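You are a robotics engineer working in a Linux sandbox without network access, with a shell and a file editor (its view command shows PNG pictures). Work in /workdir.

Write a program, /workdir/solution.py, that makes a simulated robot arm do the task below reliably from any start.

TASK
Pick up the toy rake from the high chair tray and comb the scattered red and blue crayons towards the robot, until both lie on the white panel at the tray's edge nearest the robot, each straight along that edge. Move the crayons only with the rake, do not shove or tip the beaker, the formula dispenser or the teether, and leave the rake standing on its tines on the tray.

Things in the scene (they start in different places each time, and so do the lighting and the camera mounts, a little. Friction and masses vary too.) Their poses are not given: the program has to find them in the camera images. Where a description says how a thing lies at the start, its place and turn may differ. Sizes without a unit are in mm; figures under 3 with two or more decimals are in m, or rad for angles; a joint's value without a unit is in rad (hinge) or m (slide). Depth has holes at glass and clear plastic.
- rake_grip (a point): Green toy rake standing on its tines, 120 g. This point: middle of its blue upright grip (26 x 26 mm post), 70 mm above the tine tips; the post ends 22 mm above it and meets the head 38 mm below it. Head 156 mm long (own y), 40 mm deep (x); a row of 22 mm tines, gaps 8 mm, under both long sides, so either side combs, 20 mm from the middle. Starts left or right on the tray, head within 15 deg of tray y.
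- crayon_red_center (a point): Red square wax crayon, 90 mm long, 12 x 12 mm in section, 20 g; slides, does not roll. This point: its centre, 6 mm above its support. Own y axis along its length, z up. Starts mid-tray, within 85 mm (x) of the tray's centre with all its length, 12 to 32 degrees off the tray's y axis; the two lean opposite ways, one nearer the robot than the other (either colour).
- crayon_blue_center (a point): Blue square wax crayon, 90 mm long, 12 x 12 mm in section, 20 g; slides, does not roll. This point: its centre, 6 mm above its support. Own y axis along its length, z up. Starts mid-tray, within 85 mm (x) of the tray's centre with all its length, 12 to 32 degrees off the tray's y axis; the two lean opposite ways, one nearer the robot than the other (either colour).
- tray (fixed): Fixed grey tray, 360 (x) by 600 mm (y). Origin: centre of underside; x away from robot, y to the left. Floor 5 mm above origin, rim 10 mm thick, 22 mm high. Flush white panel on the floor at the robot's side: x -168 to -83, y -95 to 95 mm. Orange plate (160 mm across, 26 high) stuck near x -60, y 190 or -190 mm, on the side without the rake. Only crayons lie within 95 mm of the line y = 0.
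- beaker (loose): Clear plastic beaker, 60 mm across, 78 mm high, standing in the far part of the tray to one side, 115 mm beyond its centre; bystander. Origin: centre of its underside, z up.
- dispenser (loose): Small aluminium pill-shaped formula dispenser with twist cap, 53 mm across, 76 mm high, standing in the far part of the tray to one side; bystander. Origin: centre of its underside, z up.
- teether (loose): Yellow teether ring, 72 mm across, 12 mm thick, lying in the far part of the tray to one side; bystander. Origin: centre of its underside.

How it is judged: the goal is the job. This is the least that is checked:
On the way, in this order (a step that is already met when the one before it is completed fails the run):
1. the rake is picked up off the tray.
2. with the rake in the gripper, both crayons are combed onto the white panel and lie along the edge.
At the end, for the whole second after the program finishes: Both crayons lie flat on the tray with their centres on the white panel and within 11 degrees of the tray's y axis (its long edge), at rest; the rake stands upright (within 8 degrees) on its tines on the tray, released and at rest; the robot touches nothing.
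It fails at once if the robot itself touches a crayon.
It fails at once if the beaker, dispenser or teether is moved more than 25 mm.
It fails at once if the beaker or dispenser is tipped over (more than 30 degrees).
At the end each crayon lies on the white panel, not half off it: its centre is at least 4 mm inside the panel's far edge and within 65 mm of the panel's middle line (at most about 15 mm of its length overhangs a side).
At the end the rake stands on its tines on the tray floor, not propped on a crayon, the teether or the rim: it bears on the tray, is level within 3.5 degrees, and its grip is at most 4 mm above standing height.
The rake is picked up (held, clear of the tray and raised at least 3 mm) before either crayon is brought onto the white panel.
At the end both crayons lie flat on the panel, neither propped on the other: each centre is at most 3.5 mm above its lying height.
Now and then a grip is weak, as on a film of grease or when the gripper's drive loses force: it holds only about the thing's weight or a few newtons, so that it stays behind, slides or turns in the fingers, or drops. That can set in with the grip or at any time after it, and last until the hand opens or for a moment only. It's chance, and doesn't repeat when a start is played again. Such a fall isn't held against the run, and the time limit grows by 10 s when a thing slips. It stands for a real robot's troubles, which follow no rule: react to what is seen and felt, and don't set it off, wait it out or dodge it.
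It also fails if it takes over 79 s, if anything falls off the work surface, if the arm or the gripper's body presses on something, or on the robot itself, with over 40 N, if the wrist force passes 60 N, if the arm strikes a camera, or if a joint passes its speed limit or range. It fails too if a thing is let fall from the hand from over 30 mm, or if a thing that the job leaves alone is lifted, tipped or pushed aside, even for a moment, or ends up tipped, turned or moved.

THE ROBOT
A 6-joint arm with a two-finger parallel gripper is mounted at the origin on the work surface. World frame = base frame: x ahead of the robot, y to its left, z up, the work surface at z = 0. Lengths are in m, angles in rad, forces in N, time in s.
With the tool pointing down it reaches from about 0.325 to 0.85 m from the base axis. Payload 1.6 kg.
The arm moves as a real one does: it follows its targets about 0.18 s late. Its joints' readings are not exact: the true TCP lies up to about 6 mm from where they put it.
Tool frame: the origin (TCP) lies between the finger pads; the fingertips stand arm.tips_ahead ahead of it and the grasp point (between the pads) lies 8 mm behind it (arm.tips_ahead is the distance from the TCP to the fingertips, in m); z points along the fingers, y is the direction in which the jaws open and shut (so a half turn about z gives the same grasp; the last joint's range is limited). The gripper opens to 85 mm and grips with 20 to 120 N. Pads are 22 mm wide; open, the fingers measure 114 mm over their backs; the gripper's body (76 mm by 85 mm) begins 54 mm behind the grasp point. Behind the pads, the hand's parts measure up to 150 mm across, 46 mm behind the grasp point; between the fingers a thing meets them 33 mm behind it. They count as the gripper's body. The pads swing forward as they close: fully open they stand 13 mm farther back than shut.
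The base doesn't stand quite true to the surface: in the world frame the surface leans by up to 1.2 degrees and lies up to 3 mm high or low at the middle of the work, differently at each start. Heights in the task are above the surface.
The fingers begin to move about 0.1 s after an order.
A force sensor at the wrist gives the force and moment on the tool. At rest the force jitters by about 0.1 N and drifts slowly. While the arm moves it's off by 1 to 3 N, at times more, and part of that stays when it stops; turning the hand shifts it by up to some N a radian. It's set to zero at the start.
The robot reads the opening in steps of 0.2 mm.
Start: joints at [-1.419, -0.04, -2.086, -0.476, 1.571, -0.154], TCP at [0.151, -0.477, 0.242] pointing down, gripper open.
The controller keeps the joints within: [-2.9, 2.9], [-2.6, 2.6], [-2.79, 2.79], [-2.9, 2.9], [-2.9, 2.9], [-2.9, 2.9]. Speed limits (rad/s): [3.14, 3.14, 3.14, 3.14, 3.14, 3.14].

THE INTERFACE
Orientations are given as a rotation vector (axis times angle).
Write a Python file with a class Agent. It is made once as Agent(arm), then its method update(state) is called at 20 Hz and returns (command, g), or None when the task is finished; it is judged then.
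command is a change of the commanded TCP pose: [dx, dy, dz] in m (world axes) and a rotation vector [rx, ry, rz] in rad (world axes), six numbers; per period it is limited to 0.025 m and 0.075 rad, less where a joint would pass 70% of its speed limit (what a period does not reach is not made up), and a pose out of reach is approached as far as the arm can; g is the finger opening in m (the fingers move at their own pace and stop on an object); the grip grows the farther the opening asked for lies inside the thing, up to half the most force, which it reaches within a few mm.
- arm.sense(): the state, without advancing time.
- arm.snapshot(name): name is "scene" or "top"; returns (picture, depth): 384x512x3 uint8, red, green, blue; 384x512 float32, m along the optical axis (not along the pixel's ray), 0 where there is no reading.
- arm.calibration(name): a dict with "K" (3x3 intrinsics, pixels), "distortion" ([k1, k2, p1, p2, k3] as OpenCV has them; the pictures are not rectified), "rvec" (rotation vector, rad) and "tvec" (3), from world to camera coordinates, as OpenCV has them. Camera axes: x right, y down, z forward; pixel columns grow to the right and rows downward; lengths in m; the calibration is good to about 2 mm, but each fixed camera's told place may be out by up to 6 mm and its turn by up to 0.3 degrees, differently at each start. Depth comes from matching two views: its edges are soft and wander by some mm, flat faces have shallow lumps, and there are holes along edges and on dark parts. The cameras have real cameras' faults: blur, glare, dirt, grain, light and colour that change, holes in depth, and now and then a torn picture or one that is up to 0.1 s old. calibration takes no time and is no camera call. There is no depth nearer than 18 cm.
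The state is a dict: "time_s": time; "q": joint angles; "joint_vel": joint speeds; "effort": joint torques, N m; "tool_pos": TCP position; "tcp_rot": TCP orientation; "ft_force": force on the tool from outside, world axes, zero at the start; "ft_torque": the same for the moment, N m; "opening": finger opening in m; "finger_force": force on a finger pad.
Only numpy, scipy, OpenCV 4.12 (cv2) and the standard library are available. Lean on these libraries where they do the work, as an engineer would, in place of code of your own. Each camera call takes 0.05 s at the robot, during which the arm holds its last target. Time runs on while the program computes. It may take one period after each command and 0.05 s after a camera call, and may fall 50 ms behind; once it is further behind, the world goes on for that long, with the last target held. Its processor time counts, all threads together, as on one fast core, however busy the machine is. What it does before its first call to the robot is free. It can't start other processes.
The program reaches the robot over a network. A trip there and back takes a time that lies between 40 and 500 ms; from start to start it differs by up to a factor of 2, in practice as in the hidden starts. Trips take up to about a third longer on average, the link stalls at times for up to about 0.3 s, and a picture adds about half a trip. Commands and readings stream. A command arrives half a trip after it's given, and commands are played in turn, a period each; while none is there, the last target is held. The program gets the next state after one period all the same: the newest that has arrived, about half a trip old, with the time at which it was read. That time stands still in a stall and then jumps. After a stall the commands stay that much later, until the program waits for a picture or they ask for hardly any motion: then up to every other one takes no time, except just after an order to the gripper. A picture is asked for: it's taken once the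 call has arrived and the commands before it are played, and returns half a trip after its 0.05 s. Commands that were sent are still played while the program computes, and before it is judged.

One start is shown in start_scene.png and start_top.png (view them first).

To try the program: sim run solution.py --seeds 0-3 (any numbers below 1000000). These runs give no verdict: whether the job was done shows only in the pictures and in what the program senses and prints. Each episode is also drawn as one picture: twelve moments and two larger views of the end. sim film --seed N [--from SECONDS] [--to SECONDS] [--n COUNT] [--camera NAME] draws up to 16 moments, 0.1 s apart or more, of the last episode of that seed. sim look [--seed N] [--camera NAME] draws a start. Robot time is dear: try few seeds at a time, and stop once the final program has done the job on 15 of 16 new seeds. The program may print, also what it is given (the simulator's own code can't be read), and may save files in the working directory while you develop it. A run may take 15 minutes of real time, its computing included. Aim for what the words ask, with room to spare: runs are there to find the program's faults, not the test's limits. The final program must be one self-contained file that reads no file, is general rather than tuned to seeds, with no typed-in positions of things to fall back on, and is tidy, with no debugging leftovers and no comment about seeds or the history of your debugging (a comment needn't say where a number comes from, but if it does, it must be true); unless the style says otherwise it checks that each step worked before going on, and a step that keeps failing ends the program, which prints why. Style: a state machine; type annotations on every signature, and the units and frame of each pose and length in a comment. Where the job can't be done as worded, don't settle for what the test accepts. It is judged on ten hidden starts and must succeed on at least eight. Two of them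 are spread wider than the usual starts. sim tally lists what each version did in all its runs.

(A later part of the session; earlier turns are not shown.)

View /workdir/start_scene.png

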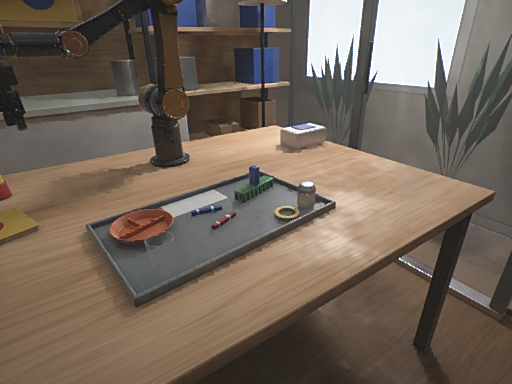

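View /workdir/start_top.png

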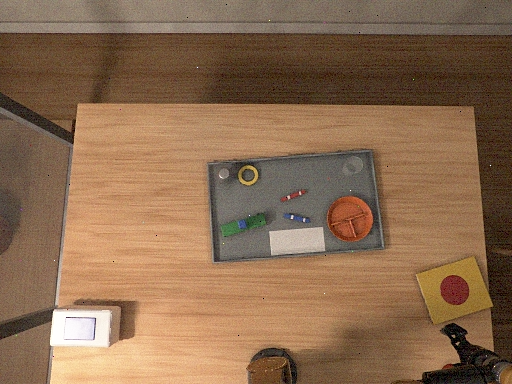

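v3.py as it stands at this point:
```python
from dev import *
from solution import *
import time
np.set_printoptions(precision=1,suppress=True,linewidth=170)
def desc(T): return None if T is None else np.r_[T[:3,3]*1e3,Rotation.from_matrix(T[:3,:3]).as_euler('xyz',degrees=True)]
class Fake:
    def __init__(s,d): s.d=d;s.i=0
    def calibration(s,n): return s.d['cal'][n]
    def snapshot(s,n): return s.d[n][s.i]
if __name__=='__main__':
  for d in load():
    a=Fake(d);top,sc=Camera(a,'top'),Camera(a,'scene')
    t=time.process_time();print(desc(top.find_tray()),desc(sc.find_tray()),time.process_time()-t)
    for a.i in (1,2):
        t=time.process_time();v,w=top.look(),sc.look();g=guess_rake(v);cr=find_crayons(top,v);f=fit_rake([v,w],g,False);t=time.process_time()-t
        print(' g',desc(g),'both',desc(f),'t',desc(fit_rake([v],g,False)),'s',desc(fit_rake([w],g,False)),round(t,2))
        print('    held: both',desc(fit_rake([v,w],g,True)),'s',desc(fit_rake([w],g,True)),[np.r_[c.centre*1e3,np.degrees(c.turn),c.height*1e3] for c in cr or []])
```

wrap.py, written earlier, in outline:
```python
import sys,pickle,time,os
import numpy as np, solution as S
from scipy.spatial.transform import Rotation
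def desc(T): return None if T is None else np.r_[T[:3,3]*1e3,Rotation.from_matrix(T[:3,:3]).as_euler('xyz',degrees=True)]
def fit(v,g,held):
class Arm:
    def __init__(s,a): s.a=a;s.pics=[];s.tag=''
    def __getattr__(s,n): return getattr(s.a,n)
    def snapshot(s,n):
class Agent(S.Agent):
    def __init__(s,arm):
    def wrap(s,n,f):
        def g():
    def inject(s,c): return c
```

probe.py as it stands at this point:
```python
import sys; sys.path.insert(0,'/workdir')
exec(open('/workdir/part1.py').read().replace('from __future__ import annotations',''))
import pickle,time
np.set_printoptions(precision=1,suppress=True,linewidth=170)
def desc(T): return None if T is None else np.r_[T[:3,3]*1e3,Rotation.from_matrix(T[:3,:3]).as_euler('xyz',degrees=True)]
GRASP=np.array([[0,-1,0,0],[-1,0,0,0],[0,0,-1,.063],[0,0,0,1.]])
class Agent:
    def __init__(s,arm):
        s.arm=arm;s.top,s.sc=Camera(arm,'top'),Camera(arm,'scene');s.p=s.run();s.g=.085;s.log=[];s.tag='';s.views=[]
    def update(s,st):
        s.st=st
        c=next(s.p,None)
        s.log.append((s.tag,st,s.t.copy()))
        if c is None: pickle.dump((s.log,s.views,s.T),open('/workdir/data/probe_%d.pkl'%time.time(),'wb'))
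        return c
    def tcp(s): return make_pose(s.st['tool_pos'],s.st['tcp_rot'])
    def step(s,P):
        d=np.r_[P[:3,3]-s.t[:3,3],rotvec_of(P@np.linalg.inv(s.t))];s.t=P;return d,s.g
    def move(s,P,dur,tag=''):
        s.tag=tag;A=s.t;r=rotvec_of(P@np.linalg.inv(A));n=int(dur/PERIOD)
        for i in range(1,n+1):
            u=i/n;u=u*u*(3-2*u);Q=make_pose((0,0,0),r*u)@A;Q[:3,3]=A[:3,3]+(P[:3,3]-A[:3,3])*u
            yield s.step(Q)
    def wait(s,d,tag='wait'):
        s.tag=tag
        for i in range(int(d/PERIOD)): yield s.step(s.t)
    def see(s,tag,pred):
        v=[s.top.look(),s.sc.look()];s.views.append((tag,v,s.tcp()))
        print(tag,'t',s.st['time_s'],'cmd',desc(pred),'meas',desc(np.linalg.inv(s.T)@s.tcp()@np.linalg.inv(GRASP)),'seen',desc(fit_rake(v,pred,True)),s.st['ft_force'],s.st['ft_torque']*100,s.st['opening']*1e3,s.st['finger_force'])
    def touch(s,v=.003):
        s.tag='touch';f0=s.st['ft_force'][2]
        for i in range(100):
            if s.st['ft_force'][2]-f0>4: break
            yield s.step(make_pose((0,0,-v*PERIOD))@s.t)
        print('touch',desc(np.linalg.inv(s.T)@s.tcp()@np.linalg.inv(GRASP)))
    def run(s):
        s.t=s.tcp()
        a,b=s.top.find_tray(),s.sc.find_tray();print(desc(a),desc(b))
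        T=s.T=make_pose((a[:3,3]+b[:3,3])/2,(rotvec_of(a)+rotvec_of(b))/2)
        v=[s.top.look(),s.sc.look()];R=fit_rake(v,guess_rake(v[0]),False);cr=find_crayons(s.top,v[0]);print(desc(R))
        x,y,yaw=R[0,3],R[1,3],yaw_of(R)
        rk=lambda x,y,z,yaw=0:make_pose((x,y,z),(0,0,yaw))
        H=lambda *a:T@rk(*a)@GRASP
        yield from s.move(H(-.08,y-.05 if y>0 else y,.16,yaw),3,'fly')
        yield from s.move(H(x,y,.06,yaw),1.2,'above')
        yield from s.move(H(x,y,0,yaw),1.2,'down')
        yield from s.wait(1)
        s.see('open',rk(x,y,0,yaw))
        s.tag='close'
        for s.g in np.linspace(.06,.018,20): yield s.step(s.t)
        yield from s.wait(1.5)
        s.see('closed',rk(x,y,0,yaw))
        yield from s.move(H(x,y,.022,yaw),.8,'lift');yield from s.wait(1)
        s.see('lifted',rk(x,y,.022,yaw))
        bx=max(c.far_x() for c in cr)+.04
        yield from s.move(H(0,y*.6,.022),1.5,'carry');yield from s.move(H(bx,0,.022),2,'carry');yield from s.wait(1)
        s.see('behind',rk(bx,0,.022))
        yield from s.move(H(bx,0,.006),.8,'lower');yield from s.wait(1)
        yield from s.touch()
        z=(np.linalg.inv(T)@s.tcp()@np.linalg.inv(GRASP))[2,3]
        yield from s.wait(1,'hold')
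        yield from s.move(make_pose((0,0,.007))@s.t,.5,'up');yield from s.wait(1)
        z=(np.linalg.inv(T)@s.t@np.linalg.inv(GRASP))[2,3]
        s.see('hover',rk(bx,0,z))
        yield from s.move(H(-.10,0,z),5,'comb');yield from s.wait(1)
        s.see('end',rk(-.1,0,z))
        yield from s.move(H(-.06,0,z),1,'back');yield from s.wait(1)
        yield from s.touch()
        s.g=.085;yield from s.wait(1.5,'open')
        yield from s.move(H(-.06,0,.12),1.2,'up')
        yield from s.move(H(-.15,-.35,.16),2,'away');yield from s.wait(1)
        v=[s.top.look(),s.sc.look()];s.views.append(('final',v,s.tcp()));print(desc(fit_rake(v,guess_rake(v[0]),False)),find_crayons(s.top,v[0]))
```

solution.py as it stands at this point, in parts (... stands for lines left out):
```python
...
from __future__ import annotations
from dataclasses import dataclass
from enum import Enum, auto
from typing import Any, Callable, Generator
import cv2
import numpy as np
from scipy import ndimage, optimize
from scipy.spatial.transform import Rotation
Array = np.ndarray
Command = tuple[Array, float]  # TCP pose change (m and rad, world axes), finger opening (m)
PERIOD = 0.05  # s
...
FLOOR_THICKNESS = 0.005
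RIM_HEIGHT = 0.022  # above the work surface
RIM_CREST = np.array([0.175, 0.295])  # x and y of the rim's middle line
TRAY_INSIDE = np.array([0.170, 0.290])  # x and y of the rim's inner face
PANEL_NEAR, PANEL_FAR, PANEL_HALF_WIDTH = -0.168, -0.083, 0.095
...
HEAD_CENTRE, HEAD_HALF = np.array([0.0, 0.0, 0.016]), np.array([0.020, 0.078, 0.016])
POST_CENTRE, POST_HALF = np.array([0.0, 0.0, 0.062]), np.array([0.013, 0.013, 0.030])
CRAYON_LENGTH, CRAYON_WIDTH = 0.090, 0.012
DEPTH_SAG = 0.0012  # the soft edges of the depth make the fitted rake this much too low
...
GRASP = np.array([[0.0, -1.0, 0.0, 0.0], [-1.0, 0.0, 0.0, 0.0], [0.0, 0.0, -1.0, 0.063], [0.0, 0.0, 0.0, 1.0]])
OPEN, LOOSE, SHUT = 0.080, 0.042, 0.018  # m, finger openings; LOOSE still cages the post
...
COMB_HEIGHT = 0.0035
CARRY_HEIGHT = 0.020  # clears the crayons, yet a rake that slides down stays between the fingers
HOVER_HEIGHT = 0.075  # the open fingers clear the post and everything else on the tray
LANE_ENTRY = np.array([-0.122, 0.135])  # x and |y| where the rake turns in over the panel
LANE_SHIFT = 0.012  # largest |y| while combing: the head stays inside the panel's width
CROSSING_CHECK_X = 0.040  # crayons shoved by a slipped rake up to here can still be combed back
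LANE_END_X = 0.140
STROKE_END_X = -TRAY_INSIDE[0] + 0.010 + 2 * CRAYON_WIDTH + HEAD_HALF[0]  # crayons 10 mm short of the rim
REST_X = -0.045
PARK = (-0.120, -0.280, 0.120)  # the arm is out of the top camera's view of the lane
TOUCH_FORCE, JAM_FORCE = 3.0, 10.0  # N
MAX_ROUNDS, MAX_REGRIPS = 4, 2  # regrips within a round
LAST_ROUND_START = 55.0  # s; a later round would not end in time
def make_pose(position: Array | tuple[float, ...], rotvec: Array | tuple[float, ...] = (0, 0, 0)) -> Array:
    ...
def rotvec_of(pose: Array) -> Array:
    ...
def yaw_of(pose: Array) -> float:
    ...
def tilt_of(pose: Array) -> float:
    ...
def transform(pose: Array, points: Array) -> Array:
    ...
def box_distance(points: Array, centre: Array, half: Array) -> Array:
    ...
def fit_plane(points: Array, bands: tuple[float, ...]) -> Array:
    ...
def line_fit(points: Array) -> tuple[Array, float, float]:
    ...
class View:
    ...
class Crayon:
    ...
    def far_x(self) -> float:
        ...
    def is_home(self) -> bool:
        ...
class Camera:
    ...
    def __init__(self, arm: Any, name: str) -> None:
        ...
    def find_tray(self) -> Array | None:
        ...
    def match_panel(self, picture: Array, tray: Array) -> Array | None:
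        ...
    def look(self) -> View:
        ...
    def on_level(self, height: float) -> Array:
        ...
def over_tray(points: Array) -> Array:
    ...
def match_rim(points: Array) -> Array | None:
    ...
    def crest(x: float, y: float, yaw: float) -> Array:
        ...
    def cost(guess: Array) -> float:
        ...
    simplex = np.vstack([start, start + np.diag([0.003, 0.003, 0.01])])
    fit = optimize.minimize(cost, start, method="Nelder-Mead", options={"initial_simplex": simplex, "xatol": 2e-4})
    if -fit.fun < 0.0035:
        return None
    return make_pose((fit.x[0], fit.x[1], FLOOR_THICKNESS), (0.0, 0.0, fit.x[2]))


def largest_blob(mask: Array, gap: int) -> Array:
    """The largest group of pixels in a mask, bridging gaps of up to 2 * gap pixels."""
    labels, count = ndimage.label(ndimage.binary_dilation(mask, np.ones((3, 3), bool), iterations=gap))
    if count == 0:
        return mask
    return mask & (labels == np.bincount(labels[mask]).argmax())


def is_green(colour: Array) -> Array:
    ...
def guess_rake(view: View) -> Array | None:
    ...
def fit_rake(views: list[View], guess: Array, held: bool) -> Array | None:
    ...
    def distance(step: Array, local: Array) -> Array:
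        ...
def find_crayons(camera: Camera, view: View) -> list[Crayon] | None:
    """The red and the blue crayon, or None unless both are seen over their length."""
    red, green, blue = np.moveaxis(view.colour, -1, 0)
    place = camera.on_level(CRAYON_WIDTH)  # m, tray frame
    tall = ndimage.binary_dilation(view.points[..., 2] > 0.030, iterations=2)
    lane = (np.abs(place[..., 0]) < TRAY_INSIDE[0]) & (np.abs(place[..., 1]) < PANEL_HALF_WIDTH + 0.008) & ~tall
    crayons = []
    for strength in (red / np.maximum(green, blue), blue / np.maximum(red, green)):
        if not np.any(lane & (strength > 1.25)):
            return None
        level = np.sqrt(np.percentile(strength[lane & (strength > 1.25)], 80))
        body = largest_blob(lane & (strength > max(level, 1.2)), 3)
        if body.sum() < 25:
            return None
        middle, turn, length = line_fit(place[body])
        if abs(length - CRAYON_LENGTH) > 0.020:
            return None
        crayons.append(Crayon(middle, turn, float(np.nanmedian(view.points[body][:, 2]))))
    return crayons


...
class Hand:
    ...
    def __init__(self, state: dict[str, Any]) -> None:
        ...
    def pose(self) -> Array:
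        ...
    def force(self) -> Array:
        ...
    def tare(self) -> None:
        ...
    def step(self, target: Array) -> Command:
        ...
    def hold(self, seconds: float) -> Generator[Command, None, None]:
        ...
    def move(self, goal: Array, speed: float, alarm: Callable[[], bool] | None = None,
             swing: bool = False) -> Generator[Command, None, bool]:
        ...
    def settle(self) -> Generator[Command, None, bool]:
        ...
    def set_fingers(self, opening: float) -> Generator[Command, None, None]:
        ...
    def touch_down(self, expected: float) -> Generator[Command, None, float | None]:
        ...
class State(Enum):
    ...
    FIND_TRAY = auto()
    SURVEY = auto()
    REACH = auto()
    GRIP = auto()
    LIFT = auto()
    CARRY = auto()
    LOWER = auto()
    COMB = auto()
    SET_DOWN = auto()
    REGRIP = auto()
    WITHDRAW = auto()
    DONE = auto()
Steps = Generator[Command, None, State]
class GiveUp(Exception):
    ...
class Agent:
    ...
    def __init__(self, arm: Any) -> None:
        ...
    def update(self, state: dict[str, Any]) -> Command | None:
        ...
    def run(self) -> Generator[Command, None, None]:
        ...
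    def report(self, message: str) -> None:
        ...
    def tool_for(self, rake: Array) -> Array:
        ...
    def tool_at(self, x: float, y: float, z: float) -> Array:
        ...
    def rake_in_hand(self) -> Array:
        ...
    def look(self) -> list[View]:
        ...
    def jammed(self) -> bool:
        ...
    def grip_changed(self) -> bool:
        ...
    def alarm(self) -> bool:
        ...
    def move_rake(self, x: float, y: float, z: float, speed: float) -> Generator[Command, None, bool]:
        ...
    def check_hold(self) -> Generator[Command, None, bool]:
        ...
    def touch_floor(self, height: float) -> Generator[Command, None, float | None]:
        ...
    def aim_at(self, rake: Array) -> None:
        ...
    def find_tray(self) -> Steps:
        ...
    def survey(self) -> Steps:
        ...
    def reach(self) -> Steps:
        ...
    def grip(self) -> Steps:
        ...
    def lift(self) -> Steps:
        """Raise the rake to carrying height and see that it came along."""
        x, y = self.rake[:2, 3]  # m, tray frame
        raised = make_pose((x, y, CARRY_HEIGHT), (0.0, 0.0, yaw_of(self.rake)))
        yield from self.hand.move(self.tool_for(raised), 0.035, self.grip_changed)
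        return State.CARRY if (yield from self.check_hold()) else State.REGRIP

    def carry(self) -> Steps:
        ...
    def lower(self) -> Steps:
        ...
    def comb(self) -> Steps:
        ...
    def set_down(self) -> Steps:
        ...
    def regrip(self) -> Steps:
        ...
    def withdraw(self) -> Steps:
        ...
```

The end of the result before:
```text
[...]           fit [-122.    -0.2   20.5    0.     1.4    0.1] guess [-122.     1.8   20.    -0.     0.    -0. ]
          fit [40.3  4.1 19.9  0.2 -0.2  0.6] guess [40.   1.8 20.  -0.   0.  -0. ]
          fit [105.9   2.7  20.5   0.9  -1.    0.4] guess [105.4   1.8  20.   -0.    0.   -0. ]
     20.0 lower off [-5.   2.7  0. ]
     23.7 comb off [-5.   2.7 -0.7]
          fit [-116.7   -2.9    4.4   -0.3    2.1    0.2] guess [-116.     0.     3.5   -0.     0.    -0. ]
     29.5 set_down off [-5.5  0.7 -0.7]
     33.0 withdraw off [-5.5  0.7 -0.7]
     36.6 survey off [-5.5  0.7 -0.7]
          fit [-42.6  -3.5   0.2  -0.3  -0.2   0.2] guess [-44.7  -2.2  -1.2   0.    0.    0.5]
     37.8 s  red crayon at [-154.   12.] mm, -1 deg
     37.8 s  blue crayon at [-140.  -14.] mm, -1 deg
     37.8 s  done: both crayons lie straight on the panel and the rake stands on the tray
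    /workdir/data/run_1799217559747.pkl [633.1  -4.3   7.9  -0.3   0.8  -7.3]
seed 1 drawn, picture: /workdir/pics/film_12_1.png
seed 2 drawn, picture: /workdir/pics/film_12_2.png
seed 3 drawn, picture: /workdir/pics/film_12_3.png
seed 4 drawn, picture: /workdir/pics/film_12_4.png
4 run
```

```bash
cd /workdir; cat > v5.py <<'E'
import pickle,glob,sys
from solution import *
np.set_printoptions(precision=1,suppress=True,linewidth=170)
class Fake:
    def __init__(s,d): s.d=d
    def calibration(s,n): return s.d['cal'][n]
    def snapshot(s,n): return s.p[2],s.p[3].astype('f4')/1e4
def cams(d):
    a=Fake(d);c={}
    for p in d['pics']:
        if p[0]=='find_tray':
            a.p=p;c[p[1]]=Camera(a,p[1]);c[p[1]].find_tray()
    return a,c
def ortho(cam,img,z,x0,x1,y0,y1,cell):
    gx,gy=np.meshgrid(np.arange(x1,x0,-cell),np.arange(y1,y0,-cell),indexing='ij')
    P=transform(np.linalg.inv(cam.in_tray),np.c_[gx.ravel(),gy.ravel(),gx.ravel()*0+z])
    uv=cv2.projectPoints(P,np.zeros(3),np.zeros(3),cam.matrix,cam.distortion)[0].reshape(*gx.shape,2).astype('f4')
    return cv2.remap(img,uv,None,cv2.INTER_NEAREST)
if __name__=='__main__':
  rows=[]
  for f in sorted(glob.glob('data/run*')):
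    d=pickle.load(open(f,'rb'));a,c=cams(d)
    a.p=[p for p in d['pics'] if p[1]=='top'][-1];v=c['top'].look()
    r,g,b=np.moveaxis(v.colour,-1,0)
    G=lambda x:cv2.applyColorMap(np.clip(x*255,0,255).astype('u1'),cv2.COLORMAP_TURBO)
    ims=[a.p[2][...,::-1].copy(),G(np.log(r/np.maximum(g,b))),G(np.log(b/np.maximum(g,r))),G(.5+np.log(r/b)/2),G(np.nan_to_num(v.points[...,2])/.03)]
    rows.append(np.hstack([ortho(c['top'],i,.012,-.19,-.05,-.09,.09,.0006) for i in ims]))
  cv2.imwrite('a.png',np.vstack(rows))
E
python3 v5.py
```

View /workdir/a.png

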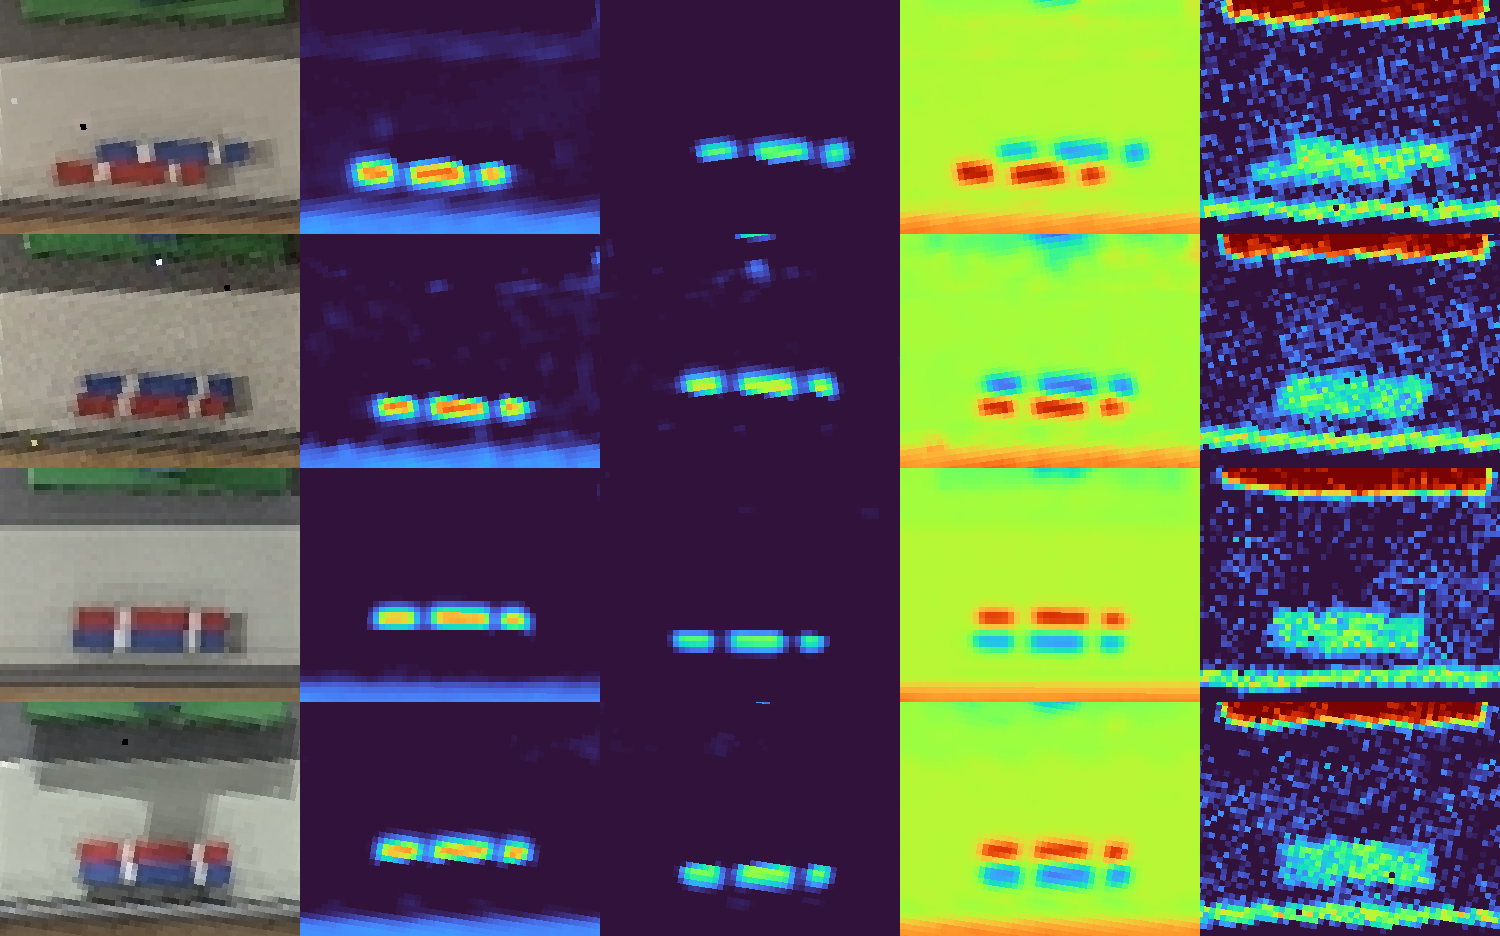

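```bash
cd /workdir; cat > v6.py <<'E'
from v5 import *
import solution as S
lf=S.line_fit
def f(p):
    r=lf(p);print(len(p),r[0]*1e3,r[1:]);return r
S.line_fit=f
d=pickle.load(open('data/run_1799217583345.pkl','rb'));a,c=cams(d)
for a.p in [p for p in d['pics'] if p[1]=='top'][-4:]:
    v=c['top'].look();print(find_crayons(c['top'],v))
cv2.imwrite('a.png',ortho(c['top'],a.p[2][...,::-1].copy(),.012,-.19,.19,-.2,.2,.0006))
for i,(tag,st,t,o) in enumerate(d['log']):
    if 7.5<st['time_s']<14 and i%2: print(tag,'%.2f'%st['time_s'],t[2,3]*1e3//1,st['tool_pos']*1e3,st['ft_force'],'%.1f %.1f %.1f'%(o*1e3,st['opening']*1e3,st['finger_force']))
E
python3 v6.py
```

View /workdir/a.png

```text
223 [162.   0.] (0.004391875332132221, 0.20271090273358439)
None
229 [162.  -0.] (0.005600805568322532, 0.2025157819123765)
None
215 [162.2   0.1] (0.004311138775043847, 0.20296332748218043)
None
229 [162.  -0.] (0.006720035562798032, 0.20250983571229747)
None
grip 7.56 70.0 [502.2 216.6  70.1] [-0.2 -0.2  0.1] 18.0 33.0 0.0
grip 7.65 70.0 [502.5 216.6  70.3] [-0.1 -0.3  0.5] 18.0 25.2 60.3
grip 7.76 70.0 [502.5 216.6  70.3] [ 0.5 -0.2  2.3] 18.0 25.2 60.4
lift 7.86 70.0 [502.5 216.6  70.3] [ 0.6 -0.2  2.3] 18.0 25.2 60.4
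lift 7.93 71.0 [502.5 216.6  70.2] [ 0.4 -0.   0.2] 18.0 25.8 13.6
lift 8.07 71.0 [502.4 216.6  70.2] [0.7 0.1 1.1] 18.0 25.8 11.9
lift 8.16 71.0 [502.3 216.6  70.1] [0.9 0.1 1.1] 18.0 25.8 11.9
lift 8.26 71.0 [502.1 216.5  69.9] [ 0.4 -0.1  1.1] 18.0 25.8 11.9
regrip 9.78 71.0 [502.1 216.5  71.5] [-0.4  0.1 -0.6] 27.6 25.8 11.6
regrip 9.88 71.0 [502.2 216.6  71.5] [-0.3  0.2 -0.6] 31.2 25.8 11.6
regrip 10.01 71.0 [502.2 216.6  71.5] [-0.3  0.  -0.8] 34.8 25.8 11.6
regrip 10.11 71.0 [502.4 216.6  71.7] [-0.5 -0.   0.1] 38.4 26.4 0.0
regrip 10.21 71.0 [502.5 216.6  71.8] [-0.   0.   0.5] 42.0 30.0 0.0
regrip 10.29 71.0 [502.5 216.6  71.8] [ 0.2 -0.1  0.2] 42.0 32.9 0.0
regrip 10.41 71.0 [502.4 216.7  71.8] [-0.  -0.   0.4] 42.0 35.9 0.0
regrip 10.50 71.0 [502.5 216.6  71.8] [ 0.  -0.1  0.4] 42.0 39.0 0.0
regrip 10.60 71.0 [502.5 216.7  71.8] [ 0.2 -0.2  0.3] 42.0 42.0 0.0
regrip 10.69 71.0 [502.5 216.7  71.8] [ 0.1 -0.1  0.2] 42.0 42.0 0.0
regrip 11.50 71.0 [502.5 216.6  71.8] [ 0.1 -0.   0.2] 42.0 42.0 0.0
regrip 11.57 70.0 [502.5 216.6  71.8] [ 0.2 -0.2  0.2] 42.0 42.0 0.0
regrip 11.65 70.0 [502.5 216.7  71.8] [ 0.2 -0.   0.2] 42.0 42.0 0.0
regrip 11.75 70.0 [502.5 216.6  71.8] [0.2 0.1 0.3] 42.0 42.0 0.0
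regrip 11.88 70.0 [502.6 216.7  72. ] [-0.1  0.   0.3] 42.0 42.0 0.0
grip 11.99 70.0 [502.3 217.1  71.9] [ 0.4 -0.5  0.1] 39.4 42.0 0.0
grip 12.10 70.0 [501.5 217.2  71.5] [ 0.2  0.1 -0.2] 34.0 42.0 0.0
grip 12.20 70.0 [501.1 217.3  71.3] [ 0.1  0.2 -0.1] 28.7 42.0 0.0
grip 12.31 70.0 [500.8 217.3  71.1] [0.  0.1 0.1] 23.3 41.4 0.0
grip 12.38 70.0 [500.7 217.3  70.8] [ 0.  -0.2 -0. ] 18.0 37.1 0.0
grip 12.47 70.0 [500.6 217.3  70.5] [-0.   0.   0.4] 18.0 32.7 0.0
grip 12.59 70.0 [500.6 217.3  70.4] [-0.7  0.3  0.7] 18.0 26.2 0.5
grip 12.66 70.0 [500.8 217.3  70.6] [0.  0.3 3.6] 18.0 25.2 59.3
grip 12.79 70.0 [500.8 217.3  70.6] [0.1 0.5 3.4] 18.0 25.2 59.2
lift 12.89 71.0 [500.8 217.3  70.6] [-0.   0.2  4.3] 18.0 25.2 59.2
lift 12.97 75.0 [500.7 217.3  70.6] [-0.3 -0.   5. ] 18.0 25.2 59.3
lift 13.11 80.0 [500.8 217.3  70.6] [-0.8  0.1  5.9] 18.0 25.2 59.4
lift 13.19 84.0 [500.8 217.3  70.6] [-0.8  0.   5.6] 18.0 25.2 59.4
lift 13.30 88.0 [500.6 217.3  70.6] [1.1 0.8 3.1] 18.0 25.2 59.1
lift 13.38 90.0 [499.4 217.1  70.9] [-0.1  0.4 -1.9] 18.0 25.2 58.8
lift 13.49 90.0 [498.7 216.9  75. ] [-0.7 -0.1 -1.7] 18.0 25.2 58.8
lift 13.61 90.0 [499.6 217.1  81.2] [ 0.1 -0.3 -1.5] 18.0 25.2 58.8
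lift 13.69 90.0 [500.  217.2  85.2] [ 0.2 -0.  -1.6] 18.0 25.2 58.8
carry 13.81 90.0 [500.4 217.3  88.5] [ 0.3 -0.1 -1.6] 18.0 25.2 58.8
```

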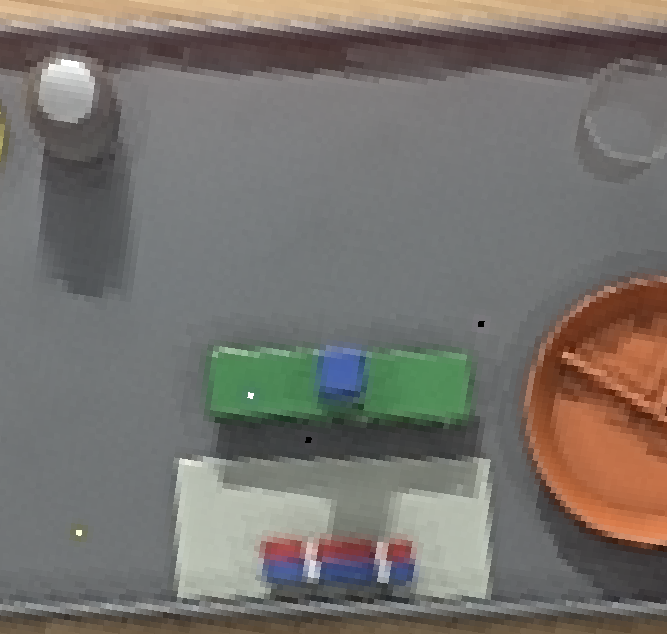

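```bash
cd /workdir; python3 - <<'E'
s=open('solution.py').read()
a=s.index("    tall = ndimage.binary_dilation");b=s.index("        if body.sum() < 25")
s=s[:a]+'''    height = cv2.medianBlur(np.nan_to_num(view.points[..., 2], nan=CRAYON_WIDTH).astype(np.float32), 3)  # m
    low = ~ndimage.binary_dilation(height > 0.030, iterations=2) & (ndimage.maximum_filter(height, 3) > 0.005)
    lane = low & (np.abs(place[..., 0]) < TRAY_INSIDE[0]) & (np.abs(place[..., 1]) < PANEL_HALF_WIDTH + 0.008)
    crayons = []
    for strength in (red / np.maximum(green, blue), blue / np.maximum(red, green)):
        vivid = np.partition(np.where(lane, strength, 1.0).ravel(), -20)[-20]
        body = largest_blob(lane & (strength > max(np.sqrt(vivid), 1.12)), 3, np.log(strength) ** 2)
'''+s[b:]
s=s.replace("float(np.nanmedian(view.points[body][:, 2]))","float(np.median(height[body]))")
s=s.replace('''def largest_blob(mask: Array, gap: int) -> Array:
    """The largest group of pixels in a mask, bridging gaps of up to 2 * gap pixels."""''','''def largest_blob(mask: Array, gap: int, weight: Array | None = None) -> Array:
    """The group of pixels in a mask with the most weight, bridging gaps of up to 2 * gap pixels."""''')
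s=s.replace("np.bincount(labels[mask]).argmax()","np.bincount(labels[mask], None if weight is None else weight[mask]).argmax()")
s=s.replace('''        yield from self.hand.move(self.tool_for(raised), 0.035, self.grip_changed)
        return State.CARRY if (yield from self.check_hold()) else State.REGRIP
''','''        arrived = yield from self.hand.move(self.tool_for(raised), 0.035, self.grip_changed)
        if not (yield from self.check_hold()):
            return State.REGRIP
        return State.CARRY if arrived else State.LIFT
''')
open('solution.py','w').write(s)
E
cat > v7.py <<'E'
from v5 import *
import v3,dev
def show(cr): return None if cr is None else [np.r_[c.centre*1e3,np.degrees(c.turn),c.height*1e3] for c in cr]
for d in dev.load():
    a=v3.Fake(d);top=Camera(a,'top');top.find_tray()
    for a.i in (0,3): print(show(find_crayons(top,top.look())))
for f in sorted(glob.glob('data/run*')):
    d=pickle.load(open(f,'rb'));a,c=cams(d)
    for a.p in d['pics']:
        if a.p[:2]==('survey','top'): print(f[-8:],show(find_crayons(c['top'],c['top'].look())))
E
python3 v7.py
cat > inj.py <<'E'
# development only: imitates a greasy grip by easing the fingers while hiding that from the program
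import sys; sys.path.insert(0,'/workdir')
import wrap, numpy as np
class Base(wrap.Agent):
    DUR=99;G=.0262;t0=None;over=False
    def update(s,st):
        if s.t0 is not None and not s.over and st['opening']>.0245 or (s.t0 is not None and st['time_s']<s.tend+.8 and .0245<st['opening']<.028 and s.hand.opening<.02):
            st=dict(st,opening=s.grip_width or st['opening'],finger_force=59.)
        s.now=st['time_s'];return super().update(st)
    def inject(s,c):
        p=s.rake_in_hand()[:3,3]
        if s.t0 is None and s.when(s.arm.tag,p):
            s.t0=s.now;s.tend=1e9;print('INJECT',s.now,p*1e3)
            o=s.arm.a.sense
            def sense():
                st=o()
                return dict(st,opening=s.grip_width,finger_force=59.) if not s.over and st['opening']>.0245 else st
            s.arm.sense=sense
        if s.t0 is not None and not s.over:
            if c[1]>.03 or s.now>s.t0+s.DUR: s.over=True;s.tend=s.now
            elif s.hand.state['opening']>.0245: return c[0],max(c[1],s.G)
        return c
E
mk(){ printf "import sys; sys.path.insert(0,'/workdir')\nimport inj\nclass Agent(inj.Base):\n    DUR=$3;G=$4\n    def when(s,tag,p): return $2\n" > t_$1.py; }
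mk a "tag=='carry' and abs(p[1])<.15" 99 .0262
mk b "tag=='carry' and abs(p[1])<.02 and p[0]>-.115" 99 .0262
mk c "tag=='carry' and abs(p[1])<.02 and p[0]>.0" 99 .0262
mk d "tag=='carry' and abs(p[1])<.02 and p[0]>.041" 0.6 .0262
i=10; for k in a b c d; do sim run t_$k.py --seeds $i > o_$k.txt 2>&1 & i=$((i+1)); done; wait; cat o_?.txt
```

```text
[array([37.3, -8.6, 15.3,  7.6]), array([-38.4,  -6. , -16.9,   7.5])]
[array([37.1, -7.7, 15. ,  7.8]), array([-38. ,  -4.5, -17. ,   7.4])]
[array([-48.1,   5.8,  28.6,   8.1]), array([ 40.8,  -6.5, -30.5,   8.2])]
[array([-48.2,   5.8,  28.5,   8.1]), array([ 41.7,  -5.7, -31. ,   7.8])]
[array([-38.8,  -3.1,  30.5,   7.5]), array([ 43.1,  -3.9, -24.9,   7.8])]
[array([-38.8,  -3.2,  30.3,   7.5]), array([ 43.5,  -3. , -24.6,   7. ])]
[array([42.8,  3.8, 18.1,  8. ]), array([-40.2,   5.1, -30.9,   8. ])]
[array([42.7,  3.8, 18. ,  8. ]), array([-40.2,   5.2, -30.7,   8.2])]
[array([40.1,  3.5, 20.1,  7.9]), array([-34. ,   9.9, -21.7,   8.3])]
[array([40.1,  3.5, 20.1,  9.3]), array([-34. ,   9.9, -21.7,   7.5])]
[array([-36.7,  12.1,  30.5,   7.7]), array([ 47.2,  -9.2, -18.4,   8. ])]
[array([-36.7,  12.1,  30.5,   7.1]), array([ 46.6, -10.7, -18.8,   7.8])]
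9747.pkl [array([-37. ,  12.7,  30.7,   8. ]), array([ 47.2,  -9.2, -18.4,   8.2])]
9747.pkl [array([-154.2,   11.8,   -1.3,    8.9]), array([-140.4,  -13.2,   -0.4,   11.7])]
0801.pkl [array([-39.2,  -3.3,  29.7,   6.7]), array([ 43.8,  -2.5, -25.2,   7.5])]
0801.pkl [array([-153.9,   -0.2,   -0.4,    9.5]), array([-140.9,   -5.6,   -0.4,    9.8])]
1464.pkl [array([42.8,  3.3, 18. ,  7.1]), array([-40. ,   5.8, -30.7,   7.7])]
1464.pkl [array([-139.9,   -0.7,   -1.4,    9.6]), array([-154.3,    0.4,   -0.7,   10.2])]
3345.pkl [array([37.1, -7.7, 15.1,  8. ]), array([-38.3,  -6. , -17.1,   6.3])]
3345.pkl [array([-139. ,   -2.5,   -0.5,    9.1]), array([-153.3,   -4.2,    0.4,    8.8])]
3345.pkl [array([-139. ,   -2.5,   -0.5,    9.4]), array([-153.4,   -4.2,   -0. ,    9.3])]
3345.pkl [array([-139. ,   -2.5,   -0.5,    8.2]), array([-153.4,   -4.2,   -0. ,    8.6])]
3345.pkl [array([-139. ,   -2.5,   -0.6,    9.7]), array([-153.4,   -4.2,   -0. ,    9.2])]
seed 10: ran (63.29 s, 0.35 s of it while the program computed)
  peaks (forces smoothed over 0.04 s; joint_speed as a share of its limit): {'wrist_N': 14.51, 'joint_speed': 0.3}
  printed:
      0.0 find_tray off [0. 0. 0.]
      0.0 survey off [0. 0. 0.]
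          fit [-57.9 184.    0.    0.1   0.8  -4.4] guess [-58.3 182.8  -1.6   0.    0.   -5.1]
      1.5 s  red crayon at [-37.   8.] mm, 15 deg
      1.5 s  blue crayon at [ 45. -11.] mm, -27 deg
      1.5 reach off [0. 0. 0.]
      7.2 grip off [0. 0. 0.]
      8.3 lift off [0. 0. 0.]
          fit [-59.8 185.   19.5  -0.2  -0.1  -3.7] guess [-57.5 183.9  20.    0.    0.   -4.4]
      9.9 carry off [-1.6  0.7  0. ]
    INJECT 10.5333 [-105.7  147.9   20. ]
          fit [-117.3   47.8   30.     1.1    4.5    3.2] guess [-122.    -1.3   20.    -0.     0.    -0. ]
          fit [-115.8   58.1   31.3    0.5    1.7    9.1] guess [-122.    -1.3   20.    -0.     0.    -0. ]
     14.3 s  rake slipped: [ 6. 59. 11.] mm, 0 deg
     14.3 regrip off [-1.6  0.7  0. ]
          fit [-117.9   48.    29.6    2.1    1.     4.4] guess [-122.    -1.3   20.    -0.     0.    -0. ]
          fit [-121.1  114.    -1.1    0.6   -4.    -1.5] guess [-117.9   48.     0.     2.1    1.     4.4]
     25.3 grip off [-1.6  0.   0. ]
     26.3 lift off [-1.6  0.   0. ]
          fit [-122.7  137.4   22.    -0.     0.5    0.7] guess [-121.1  114.    20.     0.     0.    -1.5]
          fit [-122.2  138.1   22.1   -0.5   -1.1    0.3] guess [-121.1  114.    20.     0.     0.    -1.5]
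     29.0 s  rake slipped: [-1. 24.  2.] mm, -0 deg
     29.0 regrip off [-1.6  0.   0. ]
          fit [-121.8  138.1   22.2   -0.3    0.4   -0.4] guess [-121.1  114.    20.     0.     0.    -1.5]
          fit [-119.4  138.4   -0.     0.3   -0.3   -1.1] guess [-121.8  138.1    0.    -0.3    0.4   -0.4]
     35.7 grip off [-1.6  0.   0. ]
     36.7 lift off [-1.6  0.   0. ]
          fit [-120.1  141.4   16.9    2.1   -2.2   -0.4] guess [-119.6  138.2   20.     0.     0.    -1. ]
     38.4 carry off [-2.   2.2  0. ]
          fit [-120.4   -0.8   16.7    1.7   -2.1    0.6] guess [-122.    -1.3   20.    -0.     0.     0. ]
          fit [40.  -0.9 16.9  0.9  1.   0.7] guess [40.  -1.3 20.  -0.   0.   0. ]
          fit [110.7  -2.1  17.1   1.5  -0.4   0.5] guess [109.7  -1.3  20.   -0.    0.    0. ]
     46.2 lower off [-0.2  2.4  0. ]
     48.6 comb off [-0.2  2.4 -4.8]
          fit [-115.8   -0.1    4.9    2.    -1.7    0.6] guess [-116.    -0.     3.5   -0.     0.     0. ]
     54.3 set_down off [-0.1  2.3 -4.8]
     57.6 withdraw off [-0.1  2.3 -4.8]
     61.1 survey off [-0.1  2.3 -4.8]
          fit [-44.2  -3.3  -0.4   0.1   0.5   0. ] guess [-44.5  -5.   -1.9   0.    0.   -0.3]
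     61.8 s  red crayon at [-154.    9.] mm, -2 deg
     61.8 s  blue crayon at [-142.  -12.] mm, -1 deg
     61.8 s  done: both crayons lie straight on the panel and the rake stands on the tray
    /workdir/data/run_1799217922975.pkl [567.6   8.8   6.9   0.5   0.8  -6.2]
seed 10 drawn, picture: /workdir/pics/film_14_10.png
1 run
seed 11: ran (46.73 s, 0.27 s of it while the program computed)
  peaks (forces smoothed over 0.04 s; joint_speed as a share of its limit): {'wrist_N': 13.55, 'joint_speed': 0.31}
  printed:
      0.0 find_tray off [0. 0. 0.]
      0.0 survey off [0. 0. 0.]
          fit [ -51.3 -189.1    0.2    0.3   -0.1    0.9] guess [ -53.  -189.2   -2.1    0.     0.    -0.8]
      1.5 s  red crayon at [-45. -11.] mm, 25 deg
      1.5 s  blue crayon at [40. 10.] mm, -12 deg
      1.5 reach off [0. 0. 0.]
      5.7 grip off [0. 0. 0.]
      6.7 lift off [0. 0. 0.]
          fit [ -55.1 -192.8   19.8   -0.1   -0.6    1.3] guess [ -51.4 -189.3   20.     0.     0.     0.9]
      8.3 carry off [-2.6 -2.5  0. ]
          fit [-124.8    2.4   18.4    1.4   -1.5    0.3] guess [-122.    -0.5   20.    -0.     0.    -0. ]
    INJECT 12.075 [-112.5    1.4   20. ]
          fit [37.6  4.3 31.1  0.3 -0.5  0.1] guess [40.  -0.5 20.  -0.   0.  -0. ]
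          fit [37.4  5.6 31.   0.9 -1.7 -0.1] guess [40.  -0.5 20.  -0.   0.  -0. ]
     15.6 s  rake slipped: [-3.  6. 11.] mm, 1 deg
     15.6 regrip off [-4.6 -0.5  0. ]
          fit [37.8  4.8 31.2  0.6 -1.1 -0.3] guess [40.  -0.5 20.  -0.   0.  -0. ]
          fit [39.2  4.4  0.1  1.4 -0.4  0.2] guess [37.8  4.8  0.   0.6 -1.1 -0.3]
     23.0 grip off [-4.6  0.   0. ]
     23.9 lift off [-4.6  0.   0. ]
          fit [38.5  5.5 20.1  0.9 -2.3  1. ] guess [38.9  3.6 20.   0.   0.   0.2]
     25.6 carry off [-4.9  1.3  0. ]
          fit [139.6  -0.9  20.1   0.3   0.   -0.1] guess [140.   -0.5  20.   -0.    0.   -0. ]
     27.8 lower off [-5.1  1.   0. ]
     31.6 comb off [-5.1  1.   0.1]
          fit [-117.7   -2.2    4.2   -0.     2.1    0.3] guess [-116.    -0.     3.5   -0.     0.    -0. ]
     37.8 set_down off [-6.3 -0.5  0.1]
     41.1 withdraw off [-6.3 -0.5  0.1]
     44.5 survey off [-6.3 -0.5  0.1]
          fit [-43.1  -2.1   0.3   0.5   0.2   0.2] guess [-45.1  -4.2  -1.9   0.    0.    0.4]
     45.3 s  red crayon at [-155.  -14.] mm, 1 deg
     45.3 s  blue crayon at [-142.    7.] mm, 1 deg
     45.3 s  done: both crayons lie straight on the panel and the rake stands on the tray
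    /workdir/data/run_1799217864508.pkl [660.6 -69.4   4.5  -0.4  -0.4  -8. ]
seed 11 drawn, picture: /workdir/pics/film_15_11.png
1 run
seed 12: ran (47.79 s, 0.26 s of it while the program computed)
  peaks (forces smoothed over 0.04 s; joint_speed as a share of its limit): {'wrist_N': 15.57, 'joint_speed': 0.3}
  printed:
      0.0 find_tray off [0. 0. 0.]
      0.0 survey off [0. 0. 0.]
          fit [-61.9 184.1   0.   -0.4  -0.2   1. ] guess [-62.4 184.4  -1.6   0.    0.    1.5]
      1.5 s  red crayon at [-46.  -3.] mm, 21 deg
      1.5 s  blue crayon at [46. -7.] mm, -19 deg
      1.5 reach off [0. 0. 0.]
      7.0 grip off [0. 0. 0.]
      8.1 lift off [0. 0. 0.]
          fit [-66.3 187.3  20.2   0.4  -1.6   1.7] guess [-62.  184.3  20.    0.    0.    1. ]
      9.7 carry off [-3.   2.1  0. ]
          fit [-123.2   -5.9   20.3   -0.5    1.5   -0.8] guess [-122.    -5.1   20.     0.     0.     0. ]
    INJECT 14.45 [ 5.4 -5.2 20. ]
          fit [40.1 -2.5 31.2  0.1 -0.7  0.2] guess [40.  -5.1 20.   0.   0.   0. ]
          fit [40.1 -9.1 30.9 -0.2  0.3  1.1] guess [40.  -5.1 20.   0.   0.   0. ]
     16.8 s  rake slipped: [ 0. -4. 11.] mm, -0 deg
     16.8 regrip off [-3.9  1.5  0. ]
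          fit [39.2 -3.3 30.7  0.3 -0.7  1.2] guess [40.  -5.1 20.   0.   0.   0. ]
          fit [35.9 -3.8 -0.3 -0.4  0.4  2. ] guess [39.2 -3.3  0.   0.3 -0.7  1.2]
     24.3 grip off [-3.9  0.   0. ]
     25.2 lift off [-3.9  0.   0. ]
          fit [37.1 -3.1 20.1 -0.2 -0.5  2.1] guess [36.1 -3.6 20.   0.   0.   2. ]
     26.8 carry off [-3.2  0.4  0. ]
          fit [141.1  -5.1  21.1  -0.2  -0.7  -0.3] guess [140.   -5.1  20.   -0.    0.    0. ]
     29.0 lower off [-2.4  0.4  0. ]
     32.9 comb off [-2.4  0.4  0.2]
          fit [-117.4   -2.4    3.7   -0.6    0.6   -1. ] guess [-116.    -0.     3.5    0.     0.     0. ]
     39.2 set_down off [-3.4 -1.3  0.2]
     42.3 withdraw off [-3.4 -1.3  0.2]
     45.6 survey off [-3.4 -1.3  0.2]
          fit [-43.2  -2.5   0.4  -0.3   0.3  -0.1] guess [-44.1  -2.9  -1.2   0.    0.   -0.6]
     46.4 s  red crayon at [-156.   -2.] mm, -1 deg
     46.4 s  blue crayon at [-141.   -2.] mm, 0 deg
     46.4 s  done: both crayons lie straight on the panel and the rake stands on the tray
    /workdir/data/run_1799217863126.pkl [553.8   5.8   1.5  -0.4  -0.9  -5.6]
seed 12 drawn, picture: /workdir/pics/film_13_12.png
1 run
seed 13: ran (39.07 s, 0.17 s of it while the program computed)
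  peaks (forces smoothed over 0.04 s; joint_speed as a share of its limit): {'wrist_N': 23.11, 'joint_speed': 0.26}
  printed:
      0.0 find_tray off [0. 0. 0.]
      0.0 survey off [0. 0. 0.]
          fit [-64.8 194.   -0.5   0.1  -0.2   7.8] guess [-65.5 195.   -2.2   0.    0.    9.3]
      2.0 s  red crayon at [-42.   9.] mm, 24 deg
      2.0 s  blue crayon at [35.  8.] mm, -27 deg
      2.0 reach off [0. 0. 0.]
      8.0 grip off [0. 0. 0.]
      9.1 lift off [0. 0. 0.]
          fit [-70.2 197.1  19.2   0.3   1.7   8.6] guess [-64.9 193.9  20.    0.    0.    7.8]
     11.1 carry off [-3.7  2.3  0. ]
          fit [-122.5    7.8   20.1    0.7   -1.8    1.9] guess [-122.     8.5   20.     0.     0.     0. ]
          fit [41.5  9.1 20.6  0.8 -3.3  1.1] guess [40.   8.5 20.   0.   0.   0. ]
    INJECT 17.0333 [42.   8.9 20. ]
          fit [99.6  8.2 20.3  0.8 -4.5  1.1] guess [99.2  8.5 20.   0.   0.   0. ]
     20.1 lower off [-2.8  2.   0. ]
     24.0 comb off [-2.8  2.  -0. ]
          fit [-116.7   -1.7    1.9   -0.5   -2.5    1. ] guess [-116.     0.     3.5    0.     0.     0. ]
     29.7 set_down off [-3.3  0.9 -0. ]
     33.0 withdraw off [-3.3  0.9 -0. ]
     36.5 survey off [-3.3  0.9 -0. ]
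          fit [-43.   -2.9  -0.1  -0.2  -0.6   0.6] guess [-42.3  -2.8  -1.6   0.    0.    1. ]
     37.6 s  red crayon at [-153.    5.] mm, 0 deg
     37.6 s  blue crayon at [-139.   -5.] mm, 0 deg
     37.6 s  done: both crayons lie straight on the panel and the rake stands on the tray
    /workdir/data/run_1799217815719.pkl [489.8 148.8   8.    0.3   0.6  -4.1]
seed 13 drawn, picture: /workdir/pics/film_16_13.png
1 run
```

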